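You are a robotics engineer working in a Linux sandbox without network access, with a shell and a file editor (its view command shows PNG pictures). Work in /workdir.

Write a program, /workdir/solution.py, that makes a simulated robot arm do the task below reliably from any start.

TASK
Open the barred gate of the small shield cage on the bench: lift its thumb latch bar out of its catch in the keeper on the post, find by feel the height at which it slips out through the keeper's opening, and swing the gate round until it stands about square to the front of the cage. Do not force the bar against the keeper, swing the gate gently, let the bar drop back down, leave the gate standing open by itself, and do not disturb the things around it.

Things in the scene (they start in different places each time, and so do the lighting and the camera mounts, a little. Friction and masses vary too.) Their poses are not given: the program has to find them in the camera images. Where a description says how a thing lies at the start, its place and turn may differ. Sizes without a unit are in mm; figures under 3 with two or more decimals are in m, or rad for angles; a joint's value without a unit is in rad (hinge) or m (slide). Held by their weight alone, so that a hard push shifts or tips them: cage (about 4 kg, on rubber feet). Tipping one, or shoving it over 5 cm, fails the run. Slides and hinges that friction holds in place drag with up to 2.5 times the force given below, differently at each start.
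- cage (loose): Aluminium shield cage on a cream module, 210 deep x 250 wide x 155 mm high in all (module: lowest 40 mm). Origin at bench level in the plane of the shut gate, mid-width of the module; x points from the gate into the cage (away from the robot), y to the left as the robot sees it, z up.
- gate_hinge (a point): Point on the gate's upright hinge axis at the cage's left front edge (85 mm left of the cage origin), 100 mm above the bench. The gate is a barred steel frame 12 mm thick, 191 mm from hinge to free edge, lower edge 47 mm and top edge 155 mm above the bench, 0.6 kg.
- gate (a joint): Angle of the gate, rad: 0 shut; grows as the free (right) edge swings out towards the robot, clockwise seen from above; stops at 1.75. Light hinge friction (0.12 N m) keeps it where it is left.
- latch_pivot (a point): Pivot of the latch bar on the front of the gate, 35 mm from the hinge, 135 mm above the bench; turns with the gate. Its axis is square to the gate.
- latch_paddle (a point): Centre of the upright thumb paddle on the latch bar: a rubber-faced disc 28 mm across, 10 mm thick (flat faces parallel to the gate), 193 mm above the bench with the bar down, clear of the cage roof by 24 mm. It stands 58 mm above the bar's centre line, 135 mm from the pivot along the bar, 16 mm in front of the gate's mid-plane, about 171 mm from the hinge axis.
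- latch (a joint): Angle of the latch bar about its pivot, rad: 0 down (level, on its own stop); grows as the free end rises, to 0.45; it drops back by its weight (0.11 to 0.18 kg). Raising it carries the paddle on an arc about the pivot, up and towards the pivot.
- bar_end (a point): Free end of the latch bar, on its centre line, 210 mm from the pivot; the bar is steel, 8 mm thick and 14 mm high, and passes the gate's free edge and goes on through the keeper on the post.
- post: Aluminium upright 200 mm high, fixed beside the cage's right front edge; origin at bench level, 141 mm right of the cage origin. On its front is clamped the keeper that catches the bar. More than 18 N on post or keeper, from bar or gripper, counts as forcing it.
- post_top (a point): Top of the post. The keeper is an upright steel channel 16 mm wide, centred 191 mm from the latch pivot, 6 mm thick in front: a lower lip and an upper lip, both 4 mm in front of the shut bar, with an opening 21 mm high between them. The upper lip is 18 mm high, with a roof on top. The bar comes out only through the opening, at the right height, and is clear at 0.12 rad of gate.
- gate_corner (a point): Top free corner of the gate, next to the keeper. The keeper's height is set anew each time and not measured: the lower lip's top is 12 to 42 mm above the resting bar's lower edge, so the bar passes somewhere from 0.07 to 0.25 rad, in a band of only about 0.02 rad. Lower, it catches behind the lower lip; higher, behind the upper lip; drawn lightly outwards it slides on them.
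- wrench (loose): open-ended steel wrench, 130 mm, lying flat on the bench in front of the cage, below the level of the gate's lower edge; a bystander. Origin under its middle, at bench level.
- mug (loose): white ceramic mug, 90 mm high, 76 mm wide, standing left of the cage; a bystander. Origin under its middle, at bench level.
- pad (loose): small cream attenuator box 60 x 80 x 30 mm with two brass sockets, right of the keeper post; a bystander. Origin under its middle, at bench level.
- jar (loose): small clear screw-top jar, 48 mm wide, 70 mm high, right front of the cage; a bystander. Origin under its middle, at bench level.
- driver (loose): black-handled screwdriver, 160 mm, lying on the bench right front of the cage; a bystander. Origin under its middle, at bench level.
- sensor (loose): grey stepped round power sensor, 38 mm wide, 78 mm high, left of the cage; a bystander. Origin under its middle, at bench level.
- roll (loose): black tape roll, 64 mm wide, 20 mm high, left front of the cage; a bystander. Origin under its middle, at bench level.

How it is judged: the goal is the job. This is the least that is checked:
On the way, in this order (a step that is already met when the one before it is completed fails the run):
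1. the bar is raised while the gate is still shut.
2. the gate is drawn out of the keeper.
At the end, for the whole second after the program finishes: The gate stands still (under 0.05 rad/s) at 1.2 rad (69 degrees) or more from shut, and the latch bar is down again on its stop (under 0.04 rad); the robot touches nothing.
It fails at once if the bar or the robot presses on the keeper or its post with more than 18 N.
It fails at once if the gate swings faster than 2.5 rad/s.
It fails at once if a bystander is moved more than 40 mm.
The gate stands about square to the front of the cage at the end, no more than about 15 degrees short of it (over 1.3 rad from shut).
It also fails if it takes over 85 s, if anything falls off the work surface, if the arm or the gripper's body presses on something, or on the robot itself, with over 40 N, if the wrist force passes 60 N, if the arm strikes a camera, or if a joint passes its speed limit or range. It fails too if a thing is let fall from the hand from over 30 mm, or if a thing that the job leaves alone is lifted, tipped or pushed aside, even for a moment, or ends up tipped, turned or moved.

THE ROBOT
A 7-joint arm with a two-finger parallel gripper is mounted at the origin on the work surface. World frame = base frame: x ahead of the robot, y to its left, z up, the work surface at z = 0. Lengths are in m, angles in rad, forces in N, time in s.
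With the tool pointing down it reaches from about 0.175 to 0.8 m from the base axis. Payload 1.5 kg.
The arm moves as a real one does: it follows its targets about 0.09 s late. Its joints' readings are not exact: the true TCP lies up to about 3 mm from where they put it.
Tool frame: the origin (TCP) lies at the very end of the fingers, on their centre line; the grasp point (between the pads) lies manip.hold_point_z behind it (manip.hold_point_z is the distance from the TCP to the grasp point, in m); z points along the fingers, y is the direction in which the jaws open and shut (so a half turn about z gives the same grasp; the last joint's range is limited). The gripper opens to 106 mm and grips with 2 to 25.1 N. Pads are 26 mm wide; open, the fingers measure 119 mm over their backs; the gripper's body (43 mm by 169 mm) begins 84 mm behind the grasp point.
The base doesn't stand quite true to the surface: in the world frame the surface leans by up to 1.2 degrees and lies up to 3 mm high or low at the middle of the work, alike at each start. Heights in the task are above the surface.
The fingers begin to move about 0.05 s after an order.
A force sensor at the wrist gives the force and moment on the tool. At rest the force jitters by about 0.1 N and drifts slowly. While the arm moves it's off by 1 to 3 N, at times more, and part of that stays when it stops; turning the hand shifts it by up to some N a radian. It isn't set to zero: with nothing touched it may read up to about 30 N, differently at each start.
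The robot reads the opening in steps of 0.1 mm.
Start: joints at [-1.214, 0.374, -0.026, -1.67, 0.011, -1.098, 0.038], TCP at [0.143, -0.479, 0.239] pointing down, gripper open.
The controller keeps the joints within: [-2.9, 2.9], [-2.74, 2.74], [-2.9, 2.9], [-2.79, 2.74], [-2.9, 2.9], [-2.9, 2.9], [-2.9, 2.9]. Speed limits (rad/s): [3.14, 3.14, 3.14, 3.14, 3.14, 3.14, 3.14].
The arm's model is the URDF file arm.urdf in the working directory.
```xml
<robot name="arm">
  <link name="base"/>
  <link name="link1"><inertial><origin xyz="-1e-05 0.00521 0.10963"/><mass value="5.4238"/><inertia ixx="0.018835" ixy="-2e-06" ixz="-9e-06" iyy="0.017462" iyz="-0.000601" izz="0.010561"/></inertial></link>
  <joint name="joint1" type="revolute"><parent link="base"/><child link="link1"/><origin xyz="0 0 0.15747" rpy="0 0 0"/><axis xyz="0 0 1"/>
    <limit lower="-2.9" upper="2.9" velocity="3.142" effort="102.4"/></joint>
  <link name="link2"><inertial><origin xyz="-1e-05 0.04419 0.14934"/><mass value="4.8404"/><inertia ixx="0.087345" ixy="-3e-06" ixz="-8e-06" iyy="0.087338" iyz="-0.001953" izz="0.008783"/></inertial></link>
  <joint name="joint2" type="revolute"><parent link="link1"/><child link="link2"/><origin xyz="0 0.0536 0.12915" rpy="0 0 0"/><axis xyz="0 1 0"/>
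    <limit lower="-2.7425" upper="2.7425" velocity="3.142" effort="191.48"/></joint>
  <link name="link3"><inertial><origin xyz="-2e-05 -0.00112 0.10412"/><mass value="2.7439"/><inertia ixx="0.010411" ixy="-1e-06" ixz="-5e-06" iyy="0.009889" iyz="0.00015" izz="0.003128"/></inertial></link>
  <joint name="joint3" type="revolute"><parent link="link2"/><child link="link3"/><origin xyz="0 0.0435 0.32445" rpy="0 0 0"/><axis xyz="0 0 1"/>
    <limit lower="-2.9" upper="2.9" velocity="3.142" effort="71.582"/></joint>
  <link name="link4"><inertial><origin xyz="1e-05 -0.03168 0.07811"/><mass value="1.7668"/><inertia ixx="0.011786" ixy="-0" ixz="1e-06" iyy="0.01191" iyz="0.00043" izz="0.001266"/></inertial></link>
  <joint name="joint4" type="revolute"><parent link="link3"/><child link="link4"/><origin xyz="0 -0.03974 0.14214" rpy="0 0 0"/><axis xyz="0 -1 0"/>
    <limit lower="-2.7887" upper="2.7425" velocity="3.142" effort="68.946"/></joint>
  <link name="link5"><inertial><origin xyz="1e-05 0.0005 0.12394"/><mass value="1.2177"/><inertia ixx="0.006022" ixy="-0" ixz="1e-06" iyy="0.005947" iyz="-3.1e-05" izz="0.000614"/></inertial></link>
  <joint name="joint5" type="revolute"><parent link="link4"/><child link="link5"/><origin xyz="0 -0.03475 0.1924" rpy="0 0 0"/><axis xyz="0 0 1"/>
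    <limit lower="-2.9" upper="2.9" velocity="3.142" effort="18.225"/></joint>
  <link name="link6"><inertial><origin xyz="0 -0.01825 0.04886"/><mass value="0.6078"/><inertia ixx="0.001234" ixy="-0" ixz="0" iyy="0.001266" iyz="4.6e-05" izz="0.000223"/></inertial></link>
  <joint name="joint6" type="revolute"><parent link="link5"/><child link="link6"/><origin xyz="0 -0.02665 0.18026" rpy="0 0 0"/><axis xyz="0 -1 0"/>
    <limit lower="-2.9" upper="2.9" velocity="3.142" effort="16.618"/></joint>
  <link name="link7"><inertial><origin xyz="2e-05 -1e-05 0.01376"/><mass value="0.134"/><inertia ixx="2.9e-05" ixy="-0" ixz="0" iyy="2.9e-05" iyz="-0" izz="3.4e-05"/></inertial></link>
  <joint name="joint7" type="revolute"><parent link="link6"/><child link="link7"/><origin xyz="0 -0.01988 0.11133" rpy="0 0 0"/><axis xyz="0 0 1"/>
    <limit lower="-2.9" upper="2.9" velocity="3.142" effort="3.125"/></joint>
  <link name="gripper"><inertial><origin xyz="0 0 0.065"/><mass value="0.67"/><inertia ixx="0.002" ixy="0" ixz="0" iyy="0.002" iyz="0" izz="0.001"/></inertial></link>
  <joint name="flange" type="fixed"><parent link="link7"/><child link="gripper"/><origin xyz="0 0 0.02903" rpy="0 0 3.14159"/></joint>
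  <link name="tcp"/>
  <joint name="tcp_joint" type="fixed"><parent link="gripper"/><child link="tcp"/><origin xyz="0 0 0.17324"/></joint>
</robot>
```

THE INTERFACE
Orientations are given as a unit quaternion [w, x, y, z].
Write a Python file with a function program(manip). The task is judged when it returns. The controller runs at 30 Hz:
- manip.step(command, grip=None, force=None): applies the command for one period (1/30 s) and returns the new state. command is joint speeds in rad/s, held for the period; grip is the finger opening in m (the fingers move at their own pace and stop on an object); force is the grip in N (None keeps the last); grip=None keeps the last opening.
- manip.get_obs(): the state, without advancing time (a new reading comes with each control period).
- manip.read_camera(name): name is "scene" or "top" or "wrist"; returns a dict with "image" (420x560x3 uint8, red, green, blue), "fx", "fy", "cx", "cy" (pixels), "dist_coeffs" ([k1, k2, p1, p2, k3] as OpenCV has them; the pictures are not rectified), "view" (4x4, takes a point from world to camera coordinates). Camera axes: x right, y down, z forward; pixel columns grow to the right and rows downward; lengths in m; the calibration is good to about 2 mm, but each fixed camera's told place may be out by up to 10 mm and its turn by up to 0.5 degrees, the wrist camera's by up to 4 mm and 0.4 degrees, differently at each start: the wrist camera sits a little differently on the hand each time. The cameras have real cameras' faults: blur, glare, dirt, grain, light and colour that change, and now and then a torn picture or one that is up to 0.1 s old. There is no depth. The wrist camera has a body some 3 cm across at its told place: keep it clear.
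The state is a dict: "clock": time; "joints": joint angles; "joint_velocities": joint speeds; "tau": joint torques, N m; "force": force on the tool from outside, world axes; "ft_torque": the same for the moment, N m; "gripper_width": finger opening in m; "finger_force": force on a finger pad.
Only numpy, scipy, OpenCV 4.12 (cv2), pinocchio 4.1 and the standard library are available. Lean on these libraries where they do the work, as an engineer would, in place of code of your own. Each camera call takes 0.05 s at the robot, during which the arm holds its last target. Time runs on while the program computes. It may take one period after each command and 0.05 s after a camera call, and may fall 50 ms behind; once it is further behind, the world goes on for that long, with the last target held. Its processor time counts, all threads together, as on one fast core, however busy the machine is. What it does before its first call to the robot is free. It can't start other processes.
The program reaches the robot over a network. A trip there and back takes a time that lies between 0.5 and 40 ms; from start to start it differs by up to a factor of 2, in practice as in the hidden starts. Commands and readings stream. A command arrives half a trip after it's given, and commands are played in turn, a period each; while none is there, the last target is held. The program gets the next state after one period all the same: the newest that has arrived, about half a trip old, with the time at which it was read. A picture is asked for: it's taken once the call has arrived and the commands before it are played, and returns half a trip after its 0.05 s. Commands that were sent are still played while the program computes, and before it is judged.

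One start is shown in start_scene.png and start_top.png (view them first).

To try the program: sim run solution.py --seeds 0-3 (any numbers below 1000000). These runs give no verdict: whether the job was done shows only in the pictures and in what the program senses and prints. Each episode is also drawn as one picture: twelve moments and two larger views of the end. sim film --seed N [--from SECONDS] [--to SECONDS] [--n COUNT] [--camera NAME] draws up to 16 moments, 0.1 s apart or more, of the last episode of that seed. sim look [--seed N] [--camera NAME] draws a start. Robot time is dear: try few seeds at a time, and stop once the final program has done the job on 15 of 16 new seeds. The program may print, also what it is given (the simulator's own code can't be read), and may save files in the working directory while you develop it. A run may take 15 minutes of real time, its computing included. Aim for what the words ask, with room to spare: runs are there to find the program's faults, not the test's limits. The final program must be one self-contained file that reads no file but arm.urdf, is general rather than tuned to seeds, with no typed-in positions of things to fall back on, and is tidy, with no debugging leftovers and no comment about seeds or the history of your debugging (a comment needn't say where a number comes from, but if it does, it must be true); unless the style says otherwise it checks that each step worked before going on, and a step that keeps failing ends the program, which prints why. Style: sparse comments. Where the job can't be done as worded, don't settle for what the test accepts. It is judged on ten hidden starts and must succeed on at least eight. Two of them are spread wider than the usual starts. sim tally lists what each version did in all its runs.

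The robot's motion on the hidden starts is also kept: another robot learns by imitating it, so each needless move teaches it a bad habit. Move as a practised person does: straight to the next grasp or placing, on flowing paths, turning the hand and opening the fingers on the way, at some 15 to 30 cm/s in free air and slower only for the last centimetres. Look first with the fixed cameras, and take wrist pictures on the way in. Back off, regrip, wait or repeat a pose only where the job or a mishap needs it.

View /workdir/start_scene.png

View /workdir/start_top.png

```bash
cd /workdir; ls -la; sim --help; sim run --help; sim look --help; sim film --help; nproc; python3 -V
```

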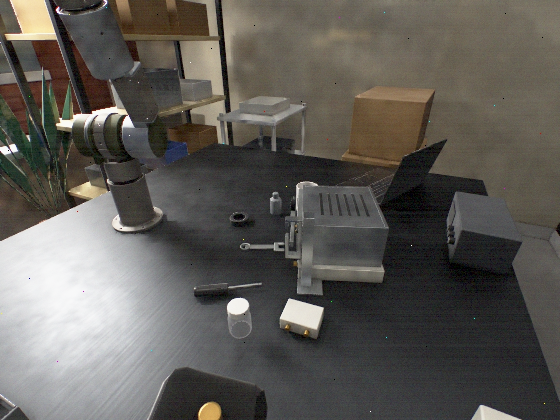

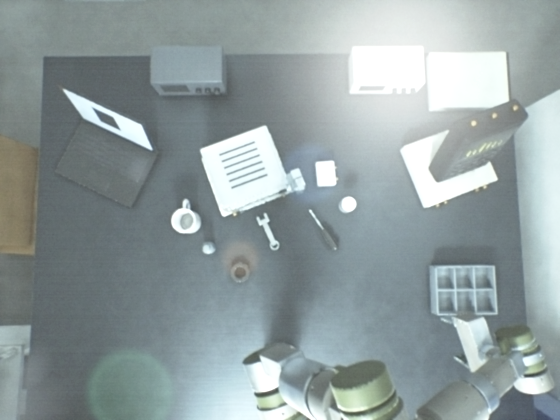

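```text
total 680
drwxr-xr-x  3 agent agent   4096 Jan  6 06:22 .
drwxr-xr-x 23 root  root    4096 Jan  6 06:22 ..
-rw-r--r--  1 agent agent   3473 Jan  1  1970 arm.urdf
drwxr-xr-x  2 agent agent   4096 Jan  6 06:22 pics
-rw-r--r--  1 agent agent 411834 Jan  1  1970 start_scene.png
-rw-r--r--  1 agent agent 264308 Jan  1  1970 start_top.png
usage: sim [-h] {run,look,film,tally} ...

positional arguments:
  {run,look,film,tally}

options:
  -h, --help            show this help message and exit
usage: sim run [-h] [--seeds SEEDS] [--film] program

positional arguments:
  program

options:
  -h, --help     show this help message and exit
  --seeds SEEDS
  --film
usage: sim look [-h] [--seed SEED] [--camera CAMERA]

options:
  -h, --help       show this help message and exit
  --seed SEED
  --camera CAMERA
usage: sim film [-h] [--seed SEED] [--from START] [--to STOP] [--n N]
                [--camera CAMERA]

options:
  -h, --help       show this help message and exit
  --seed SEED
  --from START
  --to STOP
  --n N
  --camera CAMERA
4
Python 3.13.15
```

```bash
cd /workdir; ls pics; for s in 0 1 2 3; do for c in scene top wrist; do sim look --seed $s --camera $c; done; done; ls -la pics; python3 -c "import matplotlib; print('mpl')"; python3 -c "import PIL; print('pil')"; pip list 2>/dev/null
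```

```text
picture: /workdir/pics/look_1.png
picture: /workdir/pics/look_2.png
picture: /workdir/pics/look_3.png
picture: /workdir/pics/look_4.png
picture: /workdir/pics/look_5.png
picture: /workdir/pics/look_6.png
picture: /workdir/pics/look_7.png
picture: /workdir/pics/look_8.png
picture: /workdir/pics/look_9.png
picture: /workdir/pics/look_10.png
picture: /workdir/pics/look_11.png
picture: /workdir/pics/look_12.png
total 3428
drwxr-xr-x 2 agent agent   4096 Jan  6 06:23 .
drwxr-xr-x 3 agent agent   4096 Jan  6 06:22 ..
-rw-r--r-- 1 agent agent 496367 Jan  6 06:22 look_1.png
-rw-r--r-- 1 agent agent 238612 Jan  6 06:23 look_10.png
-rw-r--r-- 1 agent agent 283635 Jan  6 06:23 look_11.png
-rw-r--r-- 1 agent agent 282840 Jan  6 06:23 look_12.png
-rw-r--r-- 1 agent agent 246306 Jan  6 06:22 look_2.png
-rw-r--r-- 1 agent agent 270393 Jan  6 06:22 look_3.png
-rw-r--r-- 1 agent agent 258188 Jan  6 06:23 look_4.png
-rw-r--r-- 1 agent agent 245613 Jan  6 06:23 look_5.png
-rw-r--r-- 1 agent agent 280958 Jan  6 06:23 look_6.png
-rw-r--r-- 1 agent agent 242792 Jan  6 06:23 look_7.png
-rw-r--r-- 1 agent agent 363037 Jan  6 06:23 look_8.png
-rw-r--r-- 1 agent agent 258959 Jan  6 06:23 look_9.png
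pil
Traceback (most recent call last):
  File "<string>", line 1, in <module>
    import matplotlib; print('mpl')
    ^^^^^^^^^^^^^^^^^
ModuleNotFoundError: No module named 'matplotlib'
```

```bash
cd /workdir; mkdir -p dev; python3 -c "
import cv2,numpy as np
im=[cv2.imread(f'pics/look_{i}.png') for i in range(1,13)]
print([i.shape for i in im])
cv2.imwrite('dev/m.png',np.vstack([np.hstack(im[3*r:3*r+3]) for r in range(4)]))
"
```

View /workdir/dev/m.png

```text
[(420, 560, 3), (420, 560, 3), (420, 560, 3), (420, 560, 3), (420, 560, 3), (420, 560, 3), (420, 560, 3), (420, 560, 3), (420, 560, 3), (420, 560, 3), (420, 560, 3), (420, 560, 3)]
```

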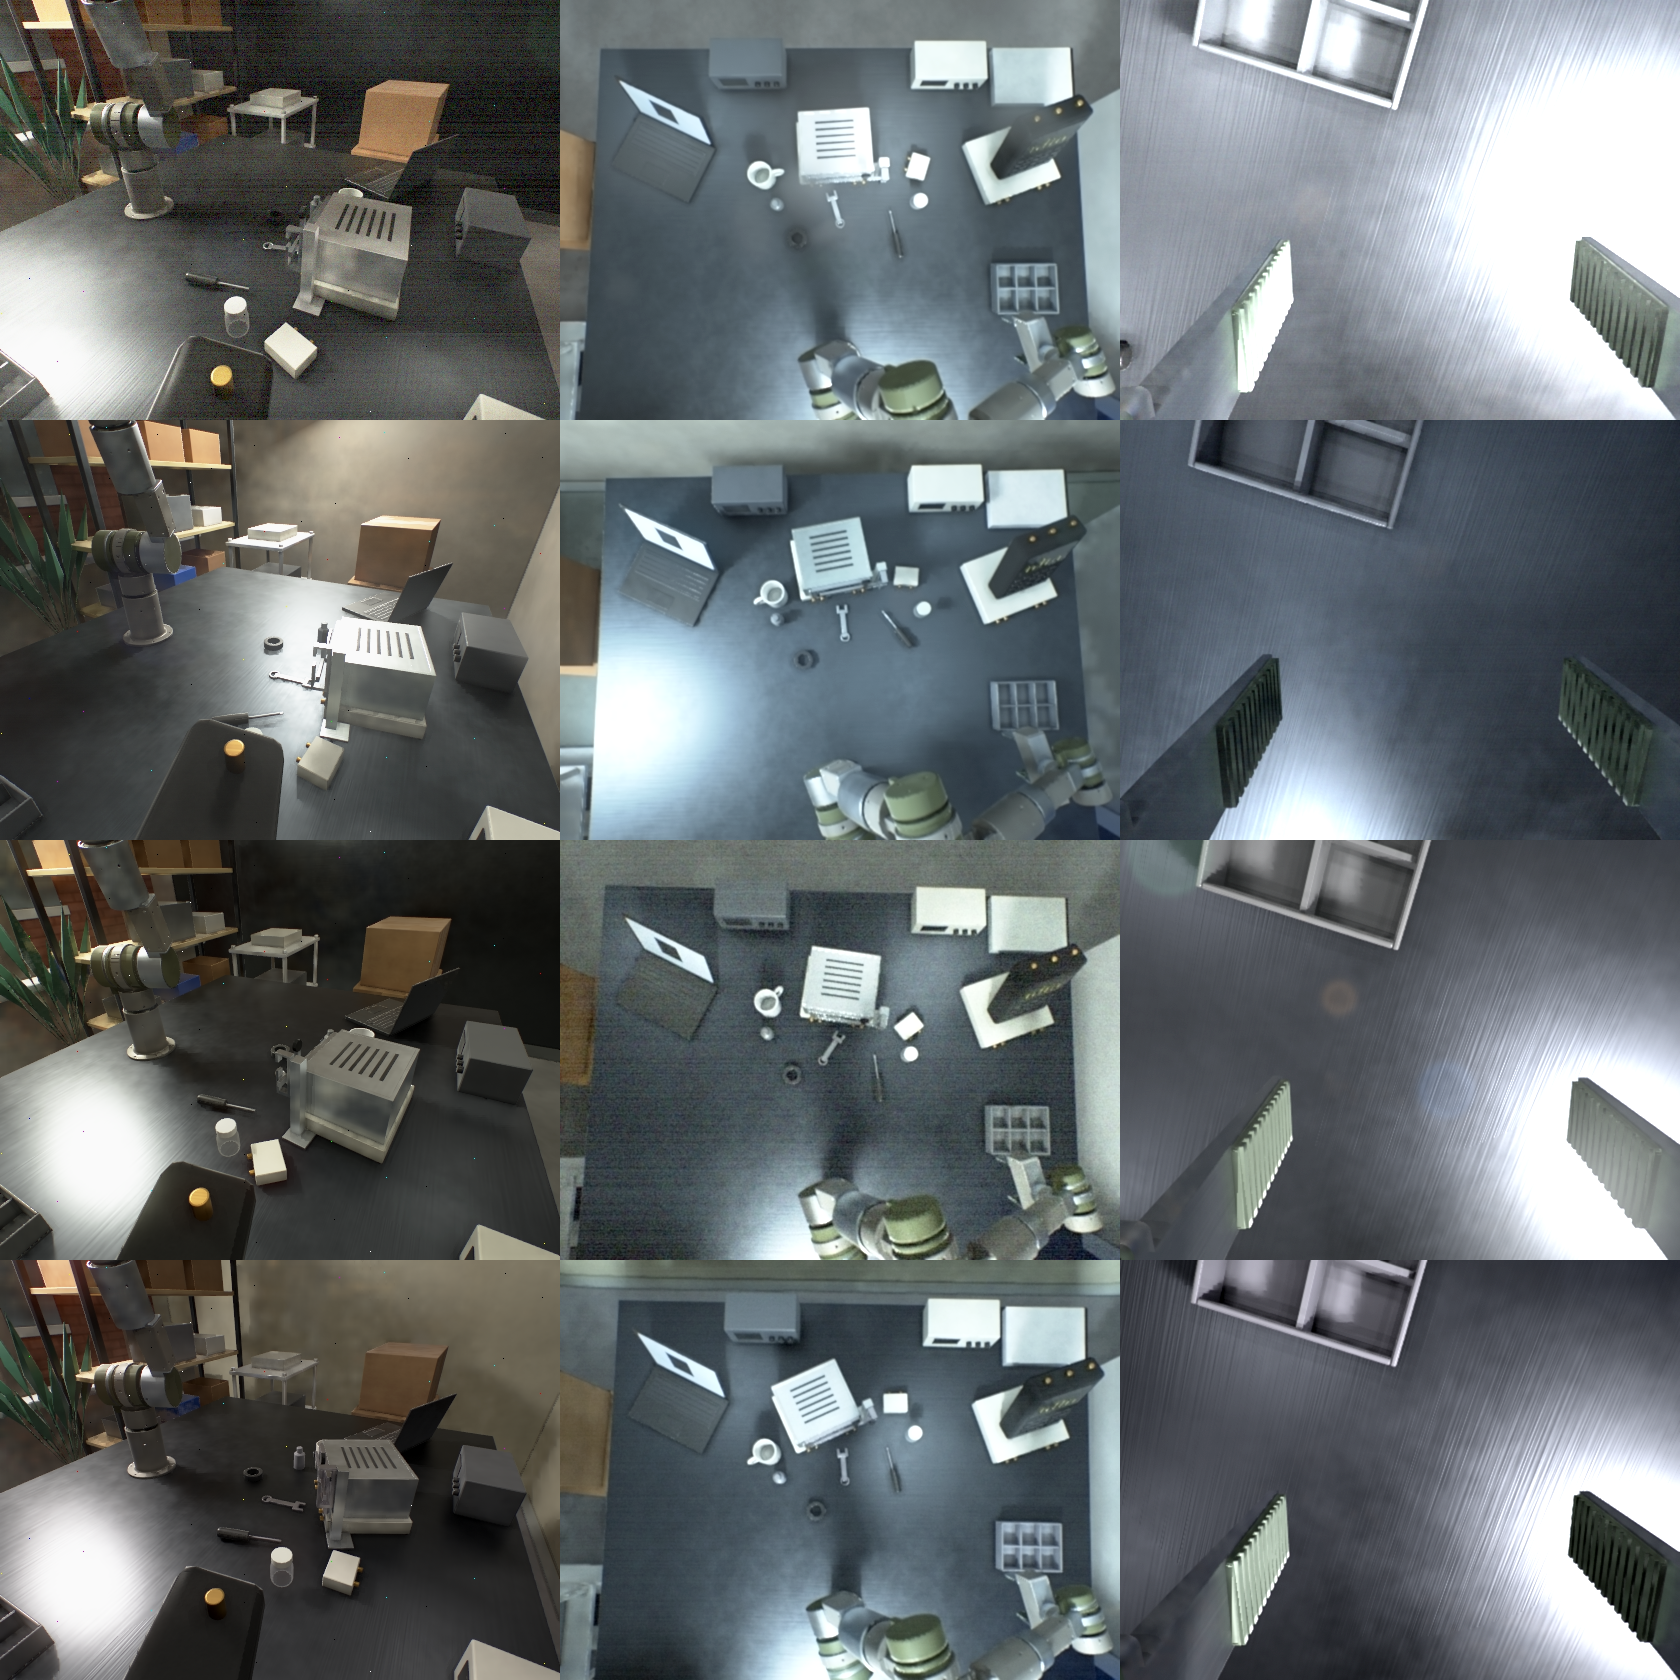

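```bash
cd /workdir; cat > dev/grab.py <<'E'
import numpy as np, pickle, time
def program(manip):
    o=manip.get_obs(); print(o, manip.hold_point_z, [a for a in dir(manip) if not a.startswith('_')])
    d={n:manip.read_camera(n) for n in ("scene","top","wrist")}
    d['obs']=o
    for n in ("scene","top","wrist"):
        print(n,{k:np.round(v,4) for k,v in d[n].items() if k!='image'}); print(np.linalg.inv(d[n]['view']).round(4))
    pickle.dump(d,open(f'dev/g_{time.time_ns()}.pkl','wb'))
E
sim run dev/grab.py --seeds 0-1; ls dev
```

```text
seed 0: ran (1.54 s)
  peaks (forces smoothed over 0.04 s; joint_speed as a share of its limit): {'wrist_N': 0.08, 'joint_speed': 0.0}
  printed:
    {'clock': 0.0, 'joints': array([-1.21355845,  0.37382112, -0.02517783, -1.66968703,  0.0127481 ,
           -1.09848132,  0.03781105]), 'joint_velocities': array([-6.43664017e-03, -1.90451566e-03, -5.61950352e-03,  6.52497709e-05,
            7.11569780e-04,  5.25358082e-03,  5.64377888e-04]), 'tau': array([-2.44216313e-01, -2.58223834e+01, -1.67400140e+00,  1.05787122e+01,
           -6.60609059e-01,  6.65224780e-02,  1.07634470e-02]), 'force': array([ 2.8597339 ,  5.49542953, -9.20478171]), 'ft_torque': array([ 0.1806843 , -0.0101185 ,  0.04671285]), 'finger_force': 0.0, 'gripper_width': 0.105945} 0.0115 ['IKError', 'get_obs', 'hold_point_z', 'read_camera', 'step']
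    scene {'fx': np.float64(294.6222), 'fy': np.float64(294.6222), 'cx': np.float64(279.5), 'cy': np.float64(209.5), 'dist_coeffs': array([ 0.003 , -0.0001,  0.    ,  0.    ,  0.    ]), 'view': array([[ 0.897 ,  0.4419,  0.0055, -0.4482],
           [ 0.2263, -0.4486, -0.8646,  0.0078],
           [-0.3797,  0.7769, -0.5024,  1.0286],
           [ 0.    ,  0.    ,  0.    ,  1.    ]])}
    [[ 0.897   0.2263 -0.3797  0.7908]
     [ 0.4419 -0.4486  0.7769 -0.5975]
     [ 0.0055 -0.8646 -0.5024  0.5259]
     [ 0.      0.      0.      1.    ]]
    top {'fx': np.float64(372.505), 'fy': np.float64(372.505), 'cx': np.float64(279.5), 'cy': np.float64(209.5), 'dist_coeffs': array([-0.05,  0.06,  0.  ,  0.  ,  0.  ]), 'view': array([[-1.0200e-02, -9.9990e-01, -4.3000e-03, -4.0000e-04],
           [-9.9620e-01,  1.0500e-02, -8.6500e-02,  5.1950e-01],
           [ 8.6600e-02,  3.4000e-03, -9.9620e-01,  1.2356e+00],
           [ 0.0000e+00,  0.0000e+00,  0.0000e+00,  1.0000e+00]])}
    [[-0.0102 -0.9962  0.0866  0.4105]
     [-0.9999  0.0105  0.0034 -0.0101]
     [-0.0043 -0.0865 -0.9962  1.2759]
     [ 0.      0.      0.      1.    ]]
    wrist {'fx': np.float64(424.375), 'fy': np.float64(424.375), 'cx': np.float64(271.625), 'cy': np.float64(191.5625), 'dist_coeffs': array([ 0.16, -0.22,  0.  ,  0.  ,  0.  ]), 'view': array([[-0.9581, -0.2864, -0.0026,  0.0142],
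           [-0.2782,  0.9285,  0.2458,  0.4525],
           [-0.068 ,  0.2363, -0.9693,  0.5194],
           [ 0.    ,  0.    ,  0.    ,  1.    ]])}
    [[-0.9581 -0.2782 -0.068   0.1748]
     [-0.2864  0.9285  0.2363 -0.5388]
     [-0.0026  0.2458 -0.9693  0.3923]
     [ 0.      0.      0.      1.    ]]
seed 1: ran (1.55 s)
  peaks (forces smoothed over 0.04 s; joint_speed as a share of its limit): {'wrist_N': 0.08, 'joint_speed': 0.0}
  printed:
    {'clock': 0.0, 'joints': array([-1.21355273,  0.37382636, -0.02518581, -1.66969273,  0.01274972,
           -1.09846619,  0.03779974]), 'joint_velocities': array([-0.00587484, -0.00047775,  0.00171025,  0.00338882,  0.00119382,
            0.00233741,  0.00166504]), 'tau': array([-2.42648001e-01, -2.58107136e+01, -1.66839133e+00,  1.05926037e+01,
           -6.50213813e-01,  7.10044715e-02,  1.05807304e-02]), 'force': array([ 0.81808997, -5.23965137, -2.37359628]), 'ft_torque': array([ 0.01851348, -0.0184296 ,  0.0177324 ]), 'finger_force': 0.0, 'gripper_width': 0.105945} 0.0115 ['IKError', 'get_obs', 'hold_point_z', 'read_camera', 'step']
    scene {'fx': np.float64(294.6222), 'fy': np.float64(294.6222), 'cx': np.float64(279.5), 'cy': np.float64(209.5), 'dist_coeffs': array([ 0.003 , -0.0001,  0.    ,  0.    ,  0.    ]), 'view': array([[ 0.9004,  0.4348,  0.0144, -0.4547],
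           [ 0.2091, -0.4034, -0.8908,  0.0154],
           [-0.3815,  0.8051, -0.4541,  1.0202],
           [ 0.    ,  0.    ,  0.    ,  1.    ]])}
    [[ 0.9004  0.2091 -0.3815  0.7954]
     [ 0.4348 -0.4034  0.8051 -0.6175]
     [ 0.0144 -0.8908 -0.4541  0.4836]
     [ 0.      0.      0.      1.    ]]
    top {'fx': np.float64(372.505), 'fy': np.float64(372.505), 'cx': np.float64(279.5), 'cy': np.float64(209.5), 'dist_coeffs': array([-0.05,  0.06,  0.  ,  0.  ,  0.  ]), 'view': array([[-0.02  , -0.9997, -0.0113,  0.0243],
           [-0.9951,  0.021 , -0.0964,  0.5108],
           [ 0.0966,  0.0094, -0.9953,  1.2502],
           [ 0.    ,  0.    ,  0.    ,  1.    ]])}
    [[-0.02   -0.9951  0.0966  0.388 ]
     [-0.9997  0.021   0.0094  0.0019]
     [-0.0113 -0.0964 -0.9953  1.2938]
     [ 0.      0.      0.      1.    ]]
    wrist {'fx': np.float64(424.375), 'fy': np.float64(424.375), 'cx': np.float64(271.625), 'cy': np.float64(191.5625), 'dist_coeffs': array([ 0.16, -0.22,  0.  ,  0.  ,  0.  ]), 'view': array([[-0.9581, -0.2863, -0.0026,  0.0142],
           [-0.2782,  0.9285,  0.2458,  0.4525],
           [-0.068 ,  0.2363, -0.9693,  0.5194],
           [ 0.    ,  0.    ,  0.    ,  1.    ]])}
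    [[-0.9581 -0.2782 -0.068   0.1748]
     [-0.2863  0.9285  0.2363 -0.5388]
     [-0.0026  0.2458 -0.9693  0.3923]
     [ 0.      0.      0.      1.    ]]
2 run
g_1799216655031923342.pkl
g_1799216655875232825.pkl
grab.py
m.png
```

```bash
cd /workdir; cat > dev/a.py <<'E'
import numpy as np, pickle, glob, cv2, pinocchio as pin
np.set_printoptions(precision=4,suppress=True)
m=pin.buildModelFromUrdf('arm.urdf'); dd=m.createData(); fid=m.getFrameId('tcp')
out=[]
for f in sorted(glob.glob('dev/g_*.pkl')):
    d=pickle.load(open(f,'rb'))
    pin.framesForwardKinematics(m,dd,d['obs']['joints']); T=dd.oMf[fid].homogeneous
    print(T); print(np.linalg.inv(T)@np.linalg.inv(d['wrist']['view']))
    row=[]
    for n,z in (('top',0.155),('scene',0.155)):
        c=d[n]; xs=np.arange(0.85,0.45,-0.0005); ys=np.arange(0.2,-0.2,-0.0005)
        P=np.stack(np.broadcast_arrays(xs[:,None],ys[None],z),-1).reshape(-1,3)
        V=c['view']; K=np.array([[c['fx'],0,c['cx']],[0,c['fy'],c['cy']],[0,0,1]])
        uv=cv2.projectPoints(P,cv2.Rodrigues(V[:3,:3])[0],V[:3,3],K,np.array(c['dist_coeffs']))[0].reshape(len(xs),len(ys),2).astype(np.float32)
        row.append(cv2.remap(c['image'][...,::-1],uv,None,cv2.INTER_CUBIC))
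    out.append(np.hstack(row))
cv2.imwrite('dev/m.png',np.vstack(out))
E
python3 dev/a.py
```

View /workdir/dev/m.png

```text
[[ 0.2861 -0.9582  0.002   0.144 ]
 [-0.9582 -0.2861  0.0009 -0.4788]
 [-0.0003 -0.0021 -1.      0.2383]
 [ 0.      0.      0.      1.    ]]
[[ 0.0002 -0.9694 -0.2455  0.0663]
 [ 1.      0.0003 -0.0004 -0.0127]
 [ 0.0004 -0.2455  0.9694 -0.1539]
 [ 0.      0.      0.      1.    ]]
[[ 0.2861 -0.9582  0.002   0.144 ]
 [-0.9582 -0.2861  0.0009 -0.4788]
 [-0.0004 -0.0021 -1.      0.2383]
 [ 0.      0.      0.      1.    ]]
[[ 0.0002 -0.9694 -0.2455  0.0663]
 [ 1.      0.0003 -0.0004 -0.0127]
 [ 0.0005 -0.2455  0.9694 -0.1539]
 [ 0.      0.      0.      1.    ]]
```

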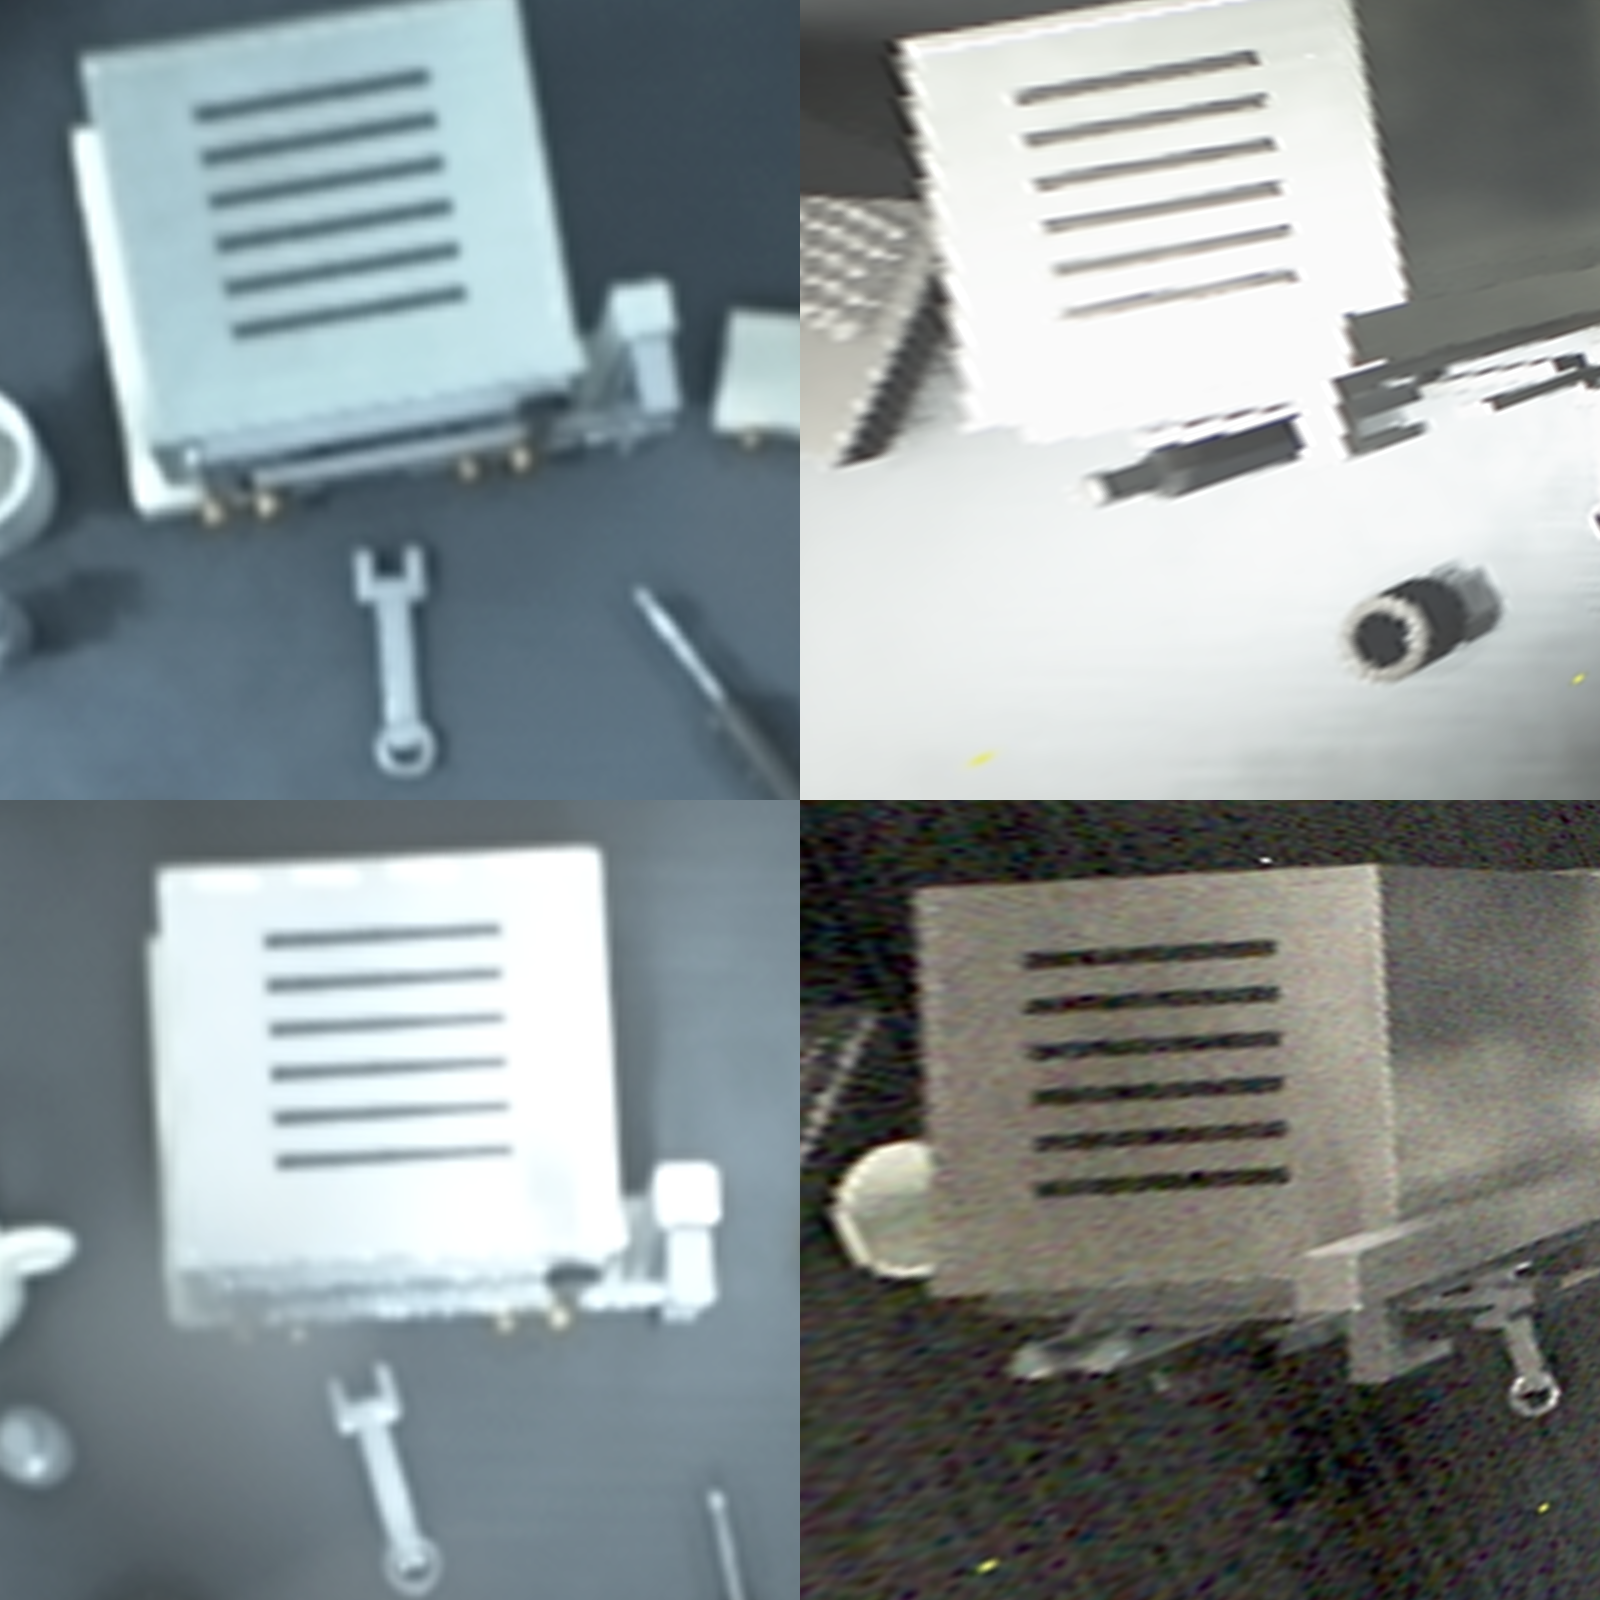

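```bash
cd /workdir; cat > dev/probe.py <<'E'
import numpy as np, pickle, time, cv2, pinocchio as pin
from scipy.spatial.transform import Rotation as Rot
cv2.setNumThreads(1)
DT=1/30
def project(c,P):
    V=c['view']; p=P@V[:3,:3].T+V[:3,3]
    x,y=p[...,0]/p[...,2],p[...,1]/p[...,2]; r=x*x+y*y; k=c['dist_coeffs']; g=1+r*(k[0]+r*k[1])
    return np.stack([c['fx']*x*g+c['cx'],c['fy']*y*g+c['cy']],-1)
def templ(yaw,res,n=33):
    a=np.arange(-n,n+1)*res; X,Y=np.meshgrid(a,a,indexing='ij')
    u=np.cos(yaw)*X+np.sin(yaw)*Y; v=-np.sin(yaw)*X+np.cos(yaw)*Y
    d=np.min(np.abs(u[...,None]-(np.arange(6)-2.5)*0.022),-1)
    return band((1-np.clip((0.0035-d)/res+.5,0,1)*np.clip((0.06-abs(v))/res+.5,0,1)).astype(np.float32))
def band(g): return cv2.GaussianBlur(g,(0,0),0.8)-cv2.GaussianBlur(g,(0,0),3)
def find(c,res=0.0025):
    xs=np.arange(0.35,1.05,res); ys=np.arange(-.45,.45,res)
    P=np.stack(np.broadcast_arrays(xs[:,None],ys[None],0.155),-1)
    g=band(cv2.remap(c['image'].mean(2).astype(np.float32),project(c,P).astype(np.float32),None,cv2.INTER_LINEAR))
    best=(-1,)
    for yaw in np.radians(np.arange(-50,51,2)):
        _,s,_,(j,i)=cv2.minMaxLoc(cv2.matchTemplate(g,templ(yaw,res),cv2.TM_CCOEFF_NORMED))
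        best=max(best,(s,xs[i+33],ys[j+33],yaw))
    return best
def program(manip):
    m=pin.buildModelFromUrdf('arm.urdf'); d=m.createData(); fid=m.getFrameId('tcp')
    def fk(q):
        pin.framesForwardKinematics(m,d,q); return d.oMf[fid].homogeneous.copy()
    q=manip.get_obs()['joints'].copy(); log=[]; pics=[]
    top=manip.read_camera('top'); sc=manip.read_camera('scene'); pics.append((manip.read_camera('wrist'),manip.get_obs()))
    s,x,y,yaw=find(top); print(s,x,y,yaw,find(sc))
    Rz=Rot.from_euler('z',yaw).as_matrix()
    pad=np.array([x,y,0])+Rz@[-0.108-0.016,-0.085,0.193]
    def go(p,a,T,grip):
        nonlocal q
        T0=fk(q); a0=np.arctan2(T0[1,0],T0[0,0]); n=int(T*30)
        for i in range(1,n+1):
            u=i/n; u=u**3*(10-15*u+6*u*u)
            R=Rot.from_euler('xz',[np.pi,a0+(a-a0)*u]).as_matrix(); pp=T0[:3,3]+(p-T0[:3,3])*u
            qn=q.copy()
            for _ in range(2):
                C=fk(qn); J=pin.computeFrameJacobian(m,d,qn,fid,pin.LOCAL_WORLD_ALIGNED)
                e=np.r_[pp-C[:3,3],pin.log3(R@C[:3,:3].T)]; Ji=np.linalg.pinv(J)
                qn=qn+Ji@e+(np.eye(7)-Ji@J)@(-0.02*qn*[0,0,1,0,1,0,0])
            o=manip.step((qn-q)/DT,grip); q=qn; log.append((q,o))
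        for i in range(8): o=manip.step(np.zeros(7)); log.append((q,o))
        pics.append((manip.read_camera('wrist'),manip.get_obs()))
    go(pad+Rz@[-0.03,-0.03,0.10],yaw+np.pi/2-0.3,3.5,0.05)
    go(pad+[0,0,0.06],yaw+np.pi/2,1,0.05)
    go(pad+[0,0,0.03],yaw+np.pi/2,.7,0.04)
    print(q,log[-1][1]['joints']-q)
    pickle.dump(dict(top=top,scene=sc,pics=pics,log=log,est=(x,y,yaw)),open(f'dev/p_{x:.3f}_{y:.3f}.pkl','wb'))
E
sim run dev/probe.py --seeds 0-2; python3 -c "
import pickle,glob,cv2,numpy as np
cv2.imwrite('dev/m.png',np.vstack([np.hstack([p[0]['image'][...,::-1] for p in pickle.load(open(f,'rb'))['pics'][1:]]) for f in sorted(glob.glob('dev/p_*'))]))"
```

View /workdir/dev/m.png

```text
seed 0: ran (7.95 s, 0.17 s of it while the program computed)
  peaks (forces smoothed over 0.04 s; joint_speed as a share of its limit): {'wrist_N': 0.42, 'joint_speed': 0.23}
  printed:
    0.9441344141960144 0.7275000000000003 0.007500000000000395 0.06981317007977318 (0.8370622396469116, np.float64(0.7150000000000003), np.float64(0.02500000000000041), np.float64(0.06981317007977318))
    [-0.1523303   0.59084233  0.08546431 -1.34980223 -0.05097978 -1.20307446
     -1.70356745] [ 5.63557982e-05 -8.84952563e-06 -1.34922976e-03 -5.31370050e-04
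     -1.89572530e-03  2.48720780e-04 -2.20621916e-05]
seed 1: ran (7.96 s, 0.16 s of it while the program computed)
  peaks (forces smoothed over 0.04 s; joint_speed as a share of its limit): {'wrist_N': 0.42, 'joint_speed': 0.24}
  printed:
    0.9440549612045288 0.7475000000000003 0.03750000000000042 0.17453292519943295 (0.944597065448761, np.float64(0.7575000000000003), np.float64(0.020000000000000406), np.float64(0.17453292519943295))
    [-0.11399064  0.6505432   0.08234038 -1.24335987 -0.05251721 -1.24973737
     -1.77715372] [ 4.56461680e-05 -2.53384816e-05 -1.33487658e-03 -5.34448506e-04
     -1.90333502e-03  2.36776294e-04 -1.73769807e-05]
seed 2: ran (7.93 s, 0.18 s of it while the program computed)
  peaks (forces smoothed over 0.04 s; joint_speed as a share of its limit): {'wrist_N': 0.43, 'joint_speed': 0.19}
  printed:
    0.9391149282455444 0.7350000000000003 -0.00999999999999962 -0.13962634015954636 (0.9538754820823669, np.float64(0.7200000000000003), np.float64(3.885780586188048e-16), np.float64(-0.10471975511965978))
    [-0.14095465  0.56918982  0.08645452 -1.38765342 -0.05021148 -1.1868846
     -1.48042525] [ 3.94893901e-05  4.55553283e-06 -1.34022308e-03 -5.14501095e-04
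     -1.89445522e-03  2.47526511e-04 -2.27004290e-05]
seed 0 drawn, picture: /workdir/pics/film_5_0.png
seed 1 drawn, picture: /workdir/pics/film_5_1.png
seed 2 drawn, picture: /workdir/pics/film_5_2.png
3 run
```

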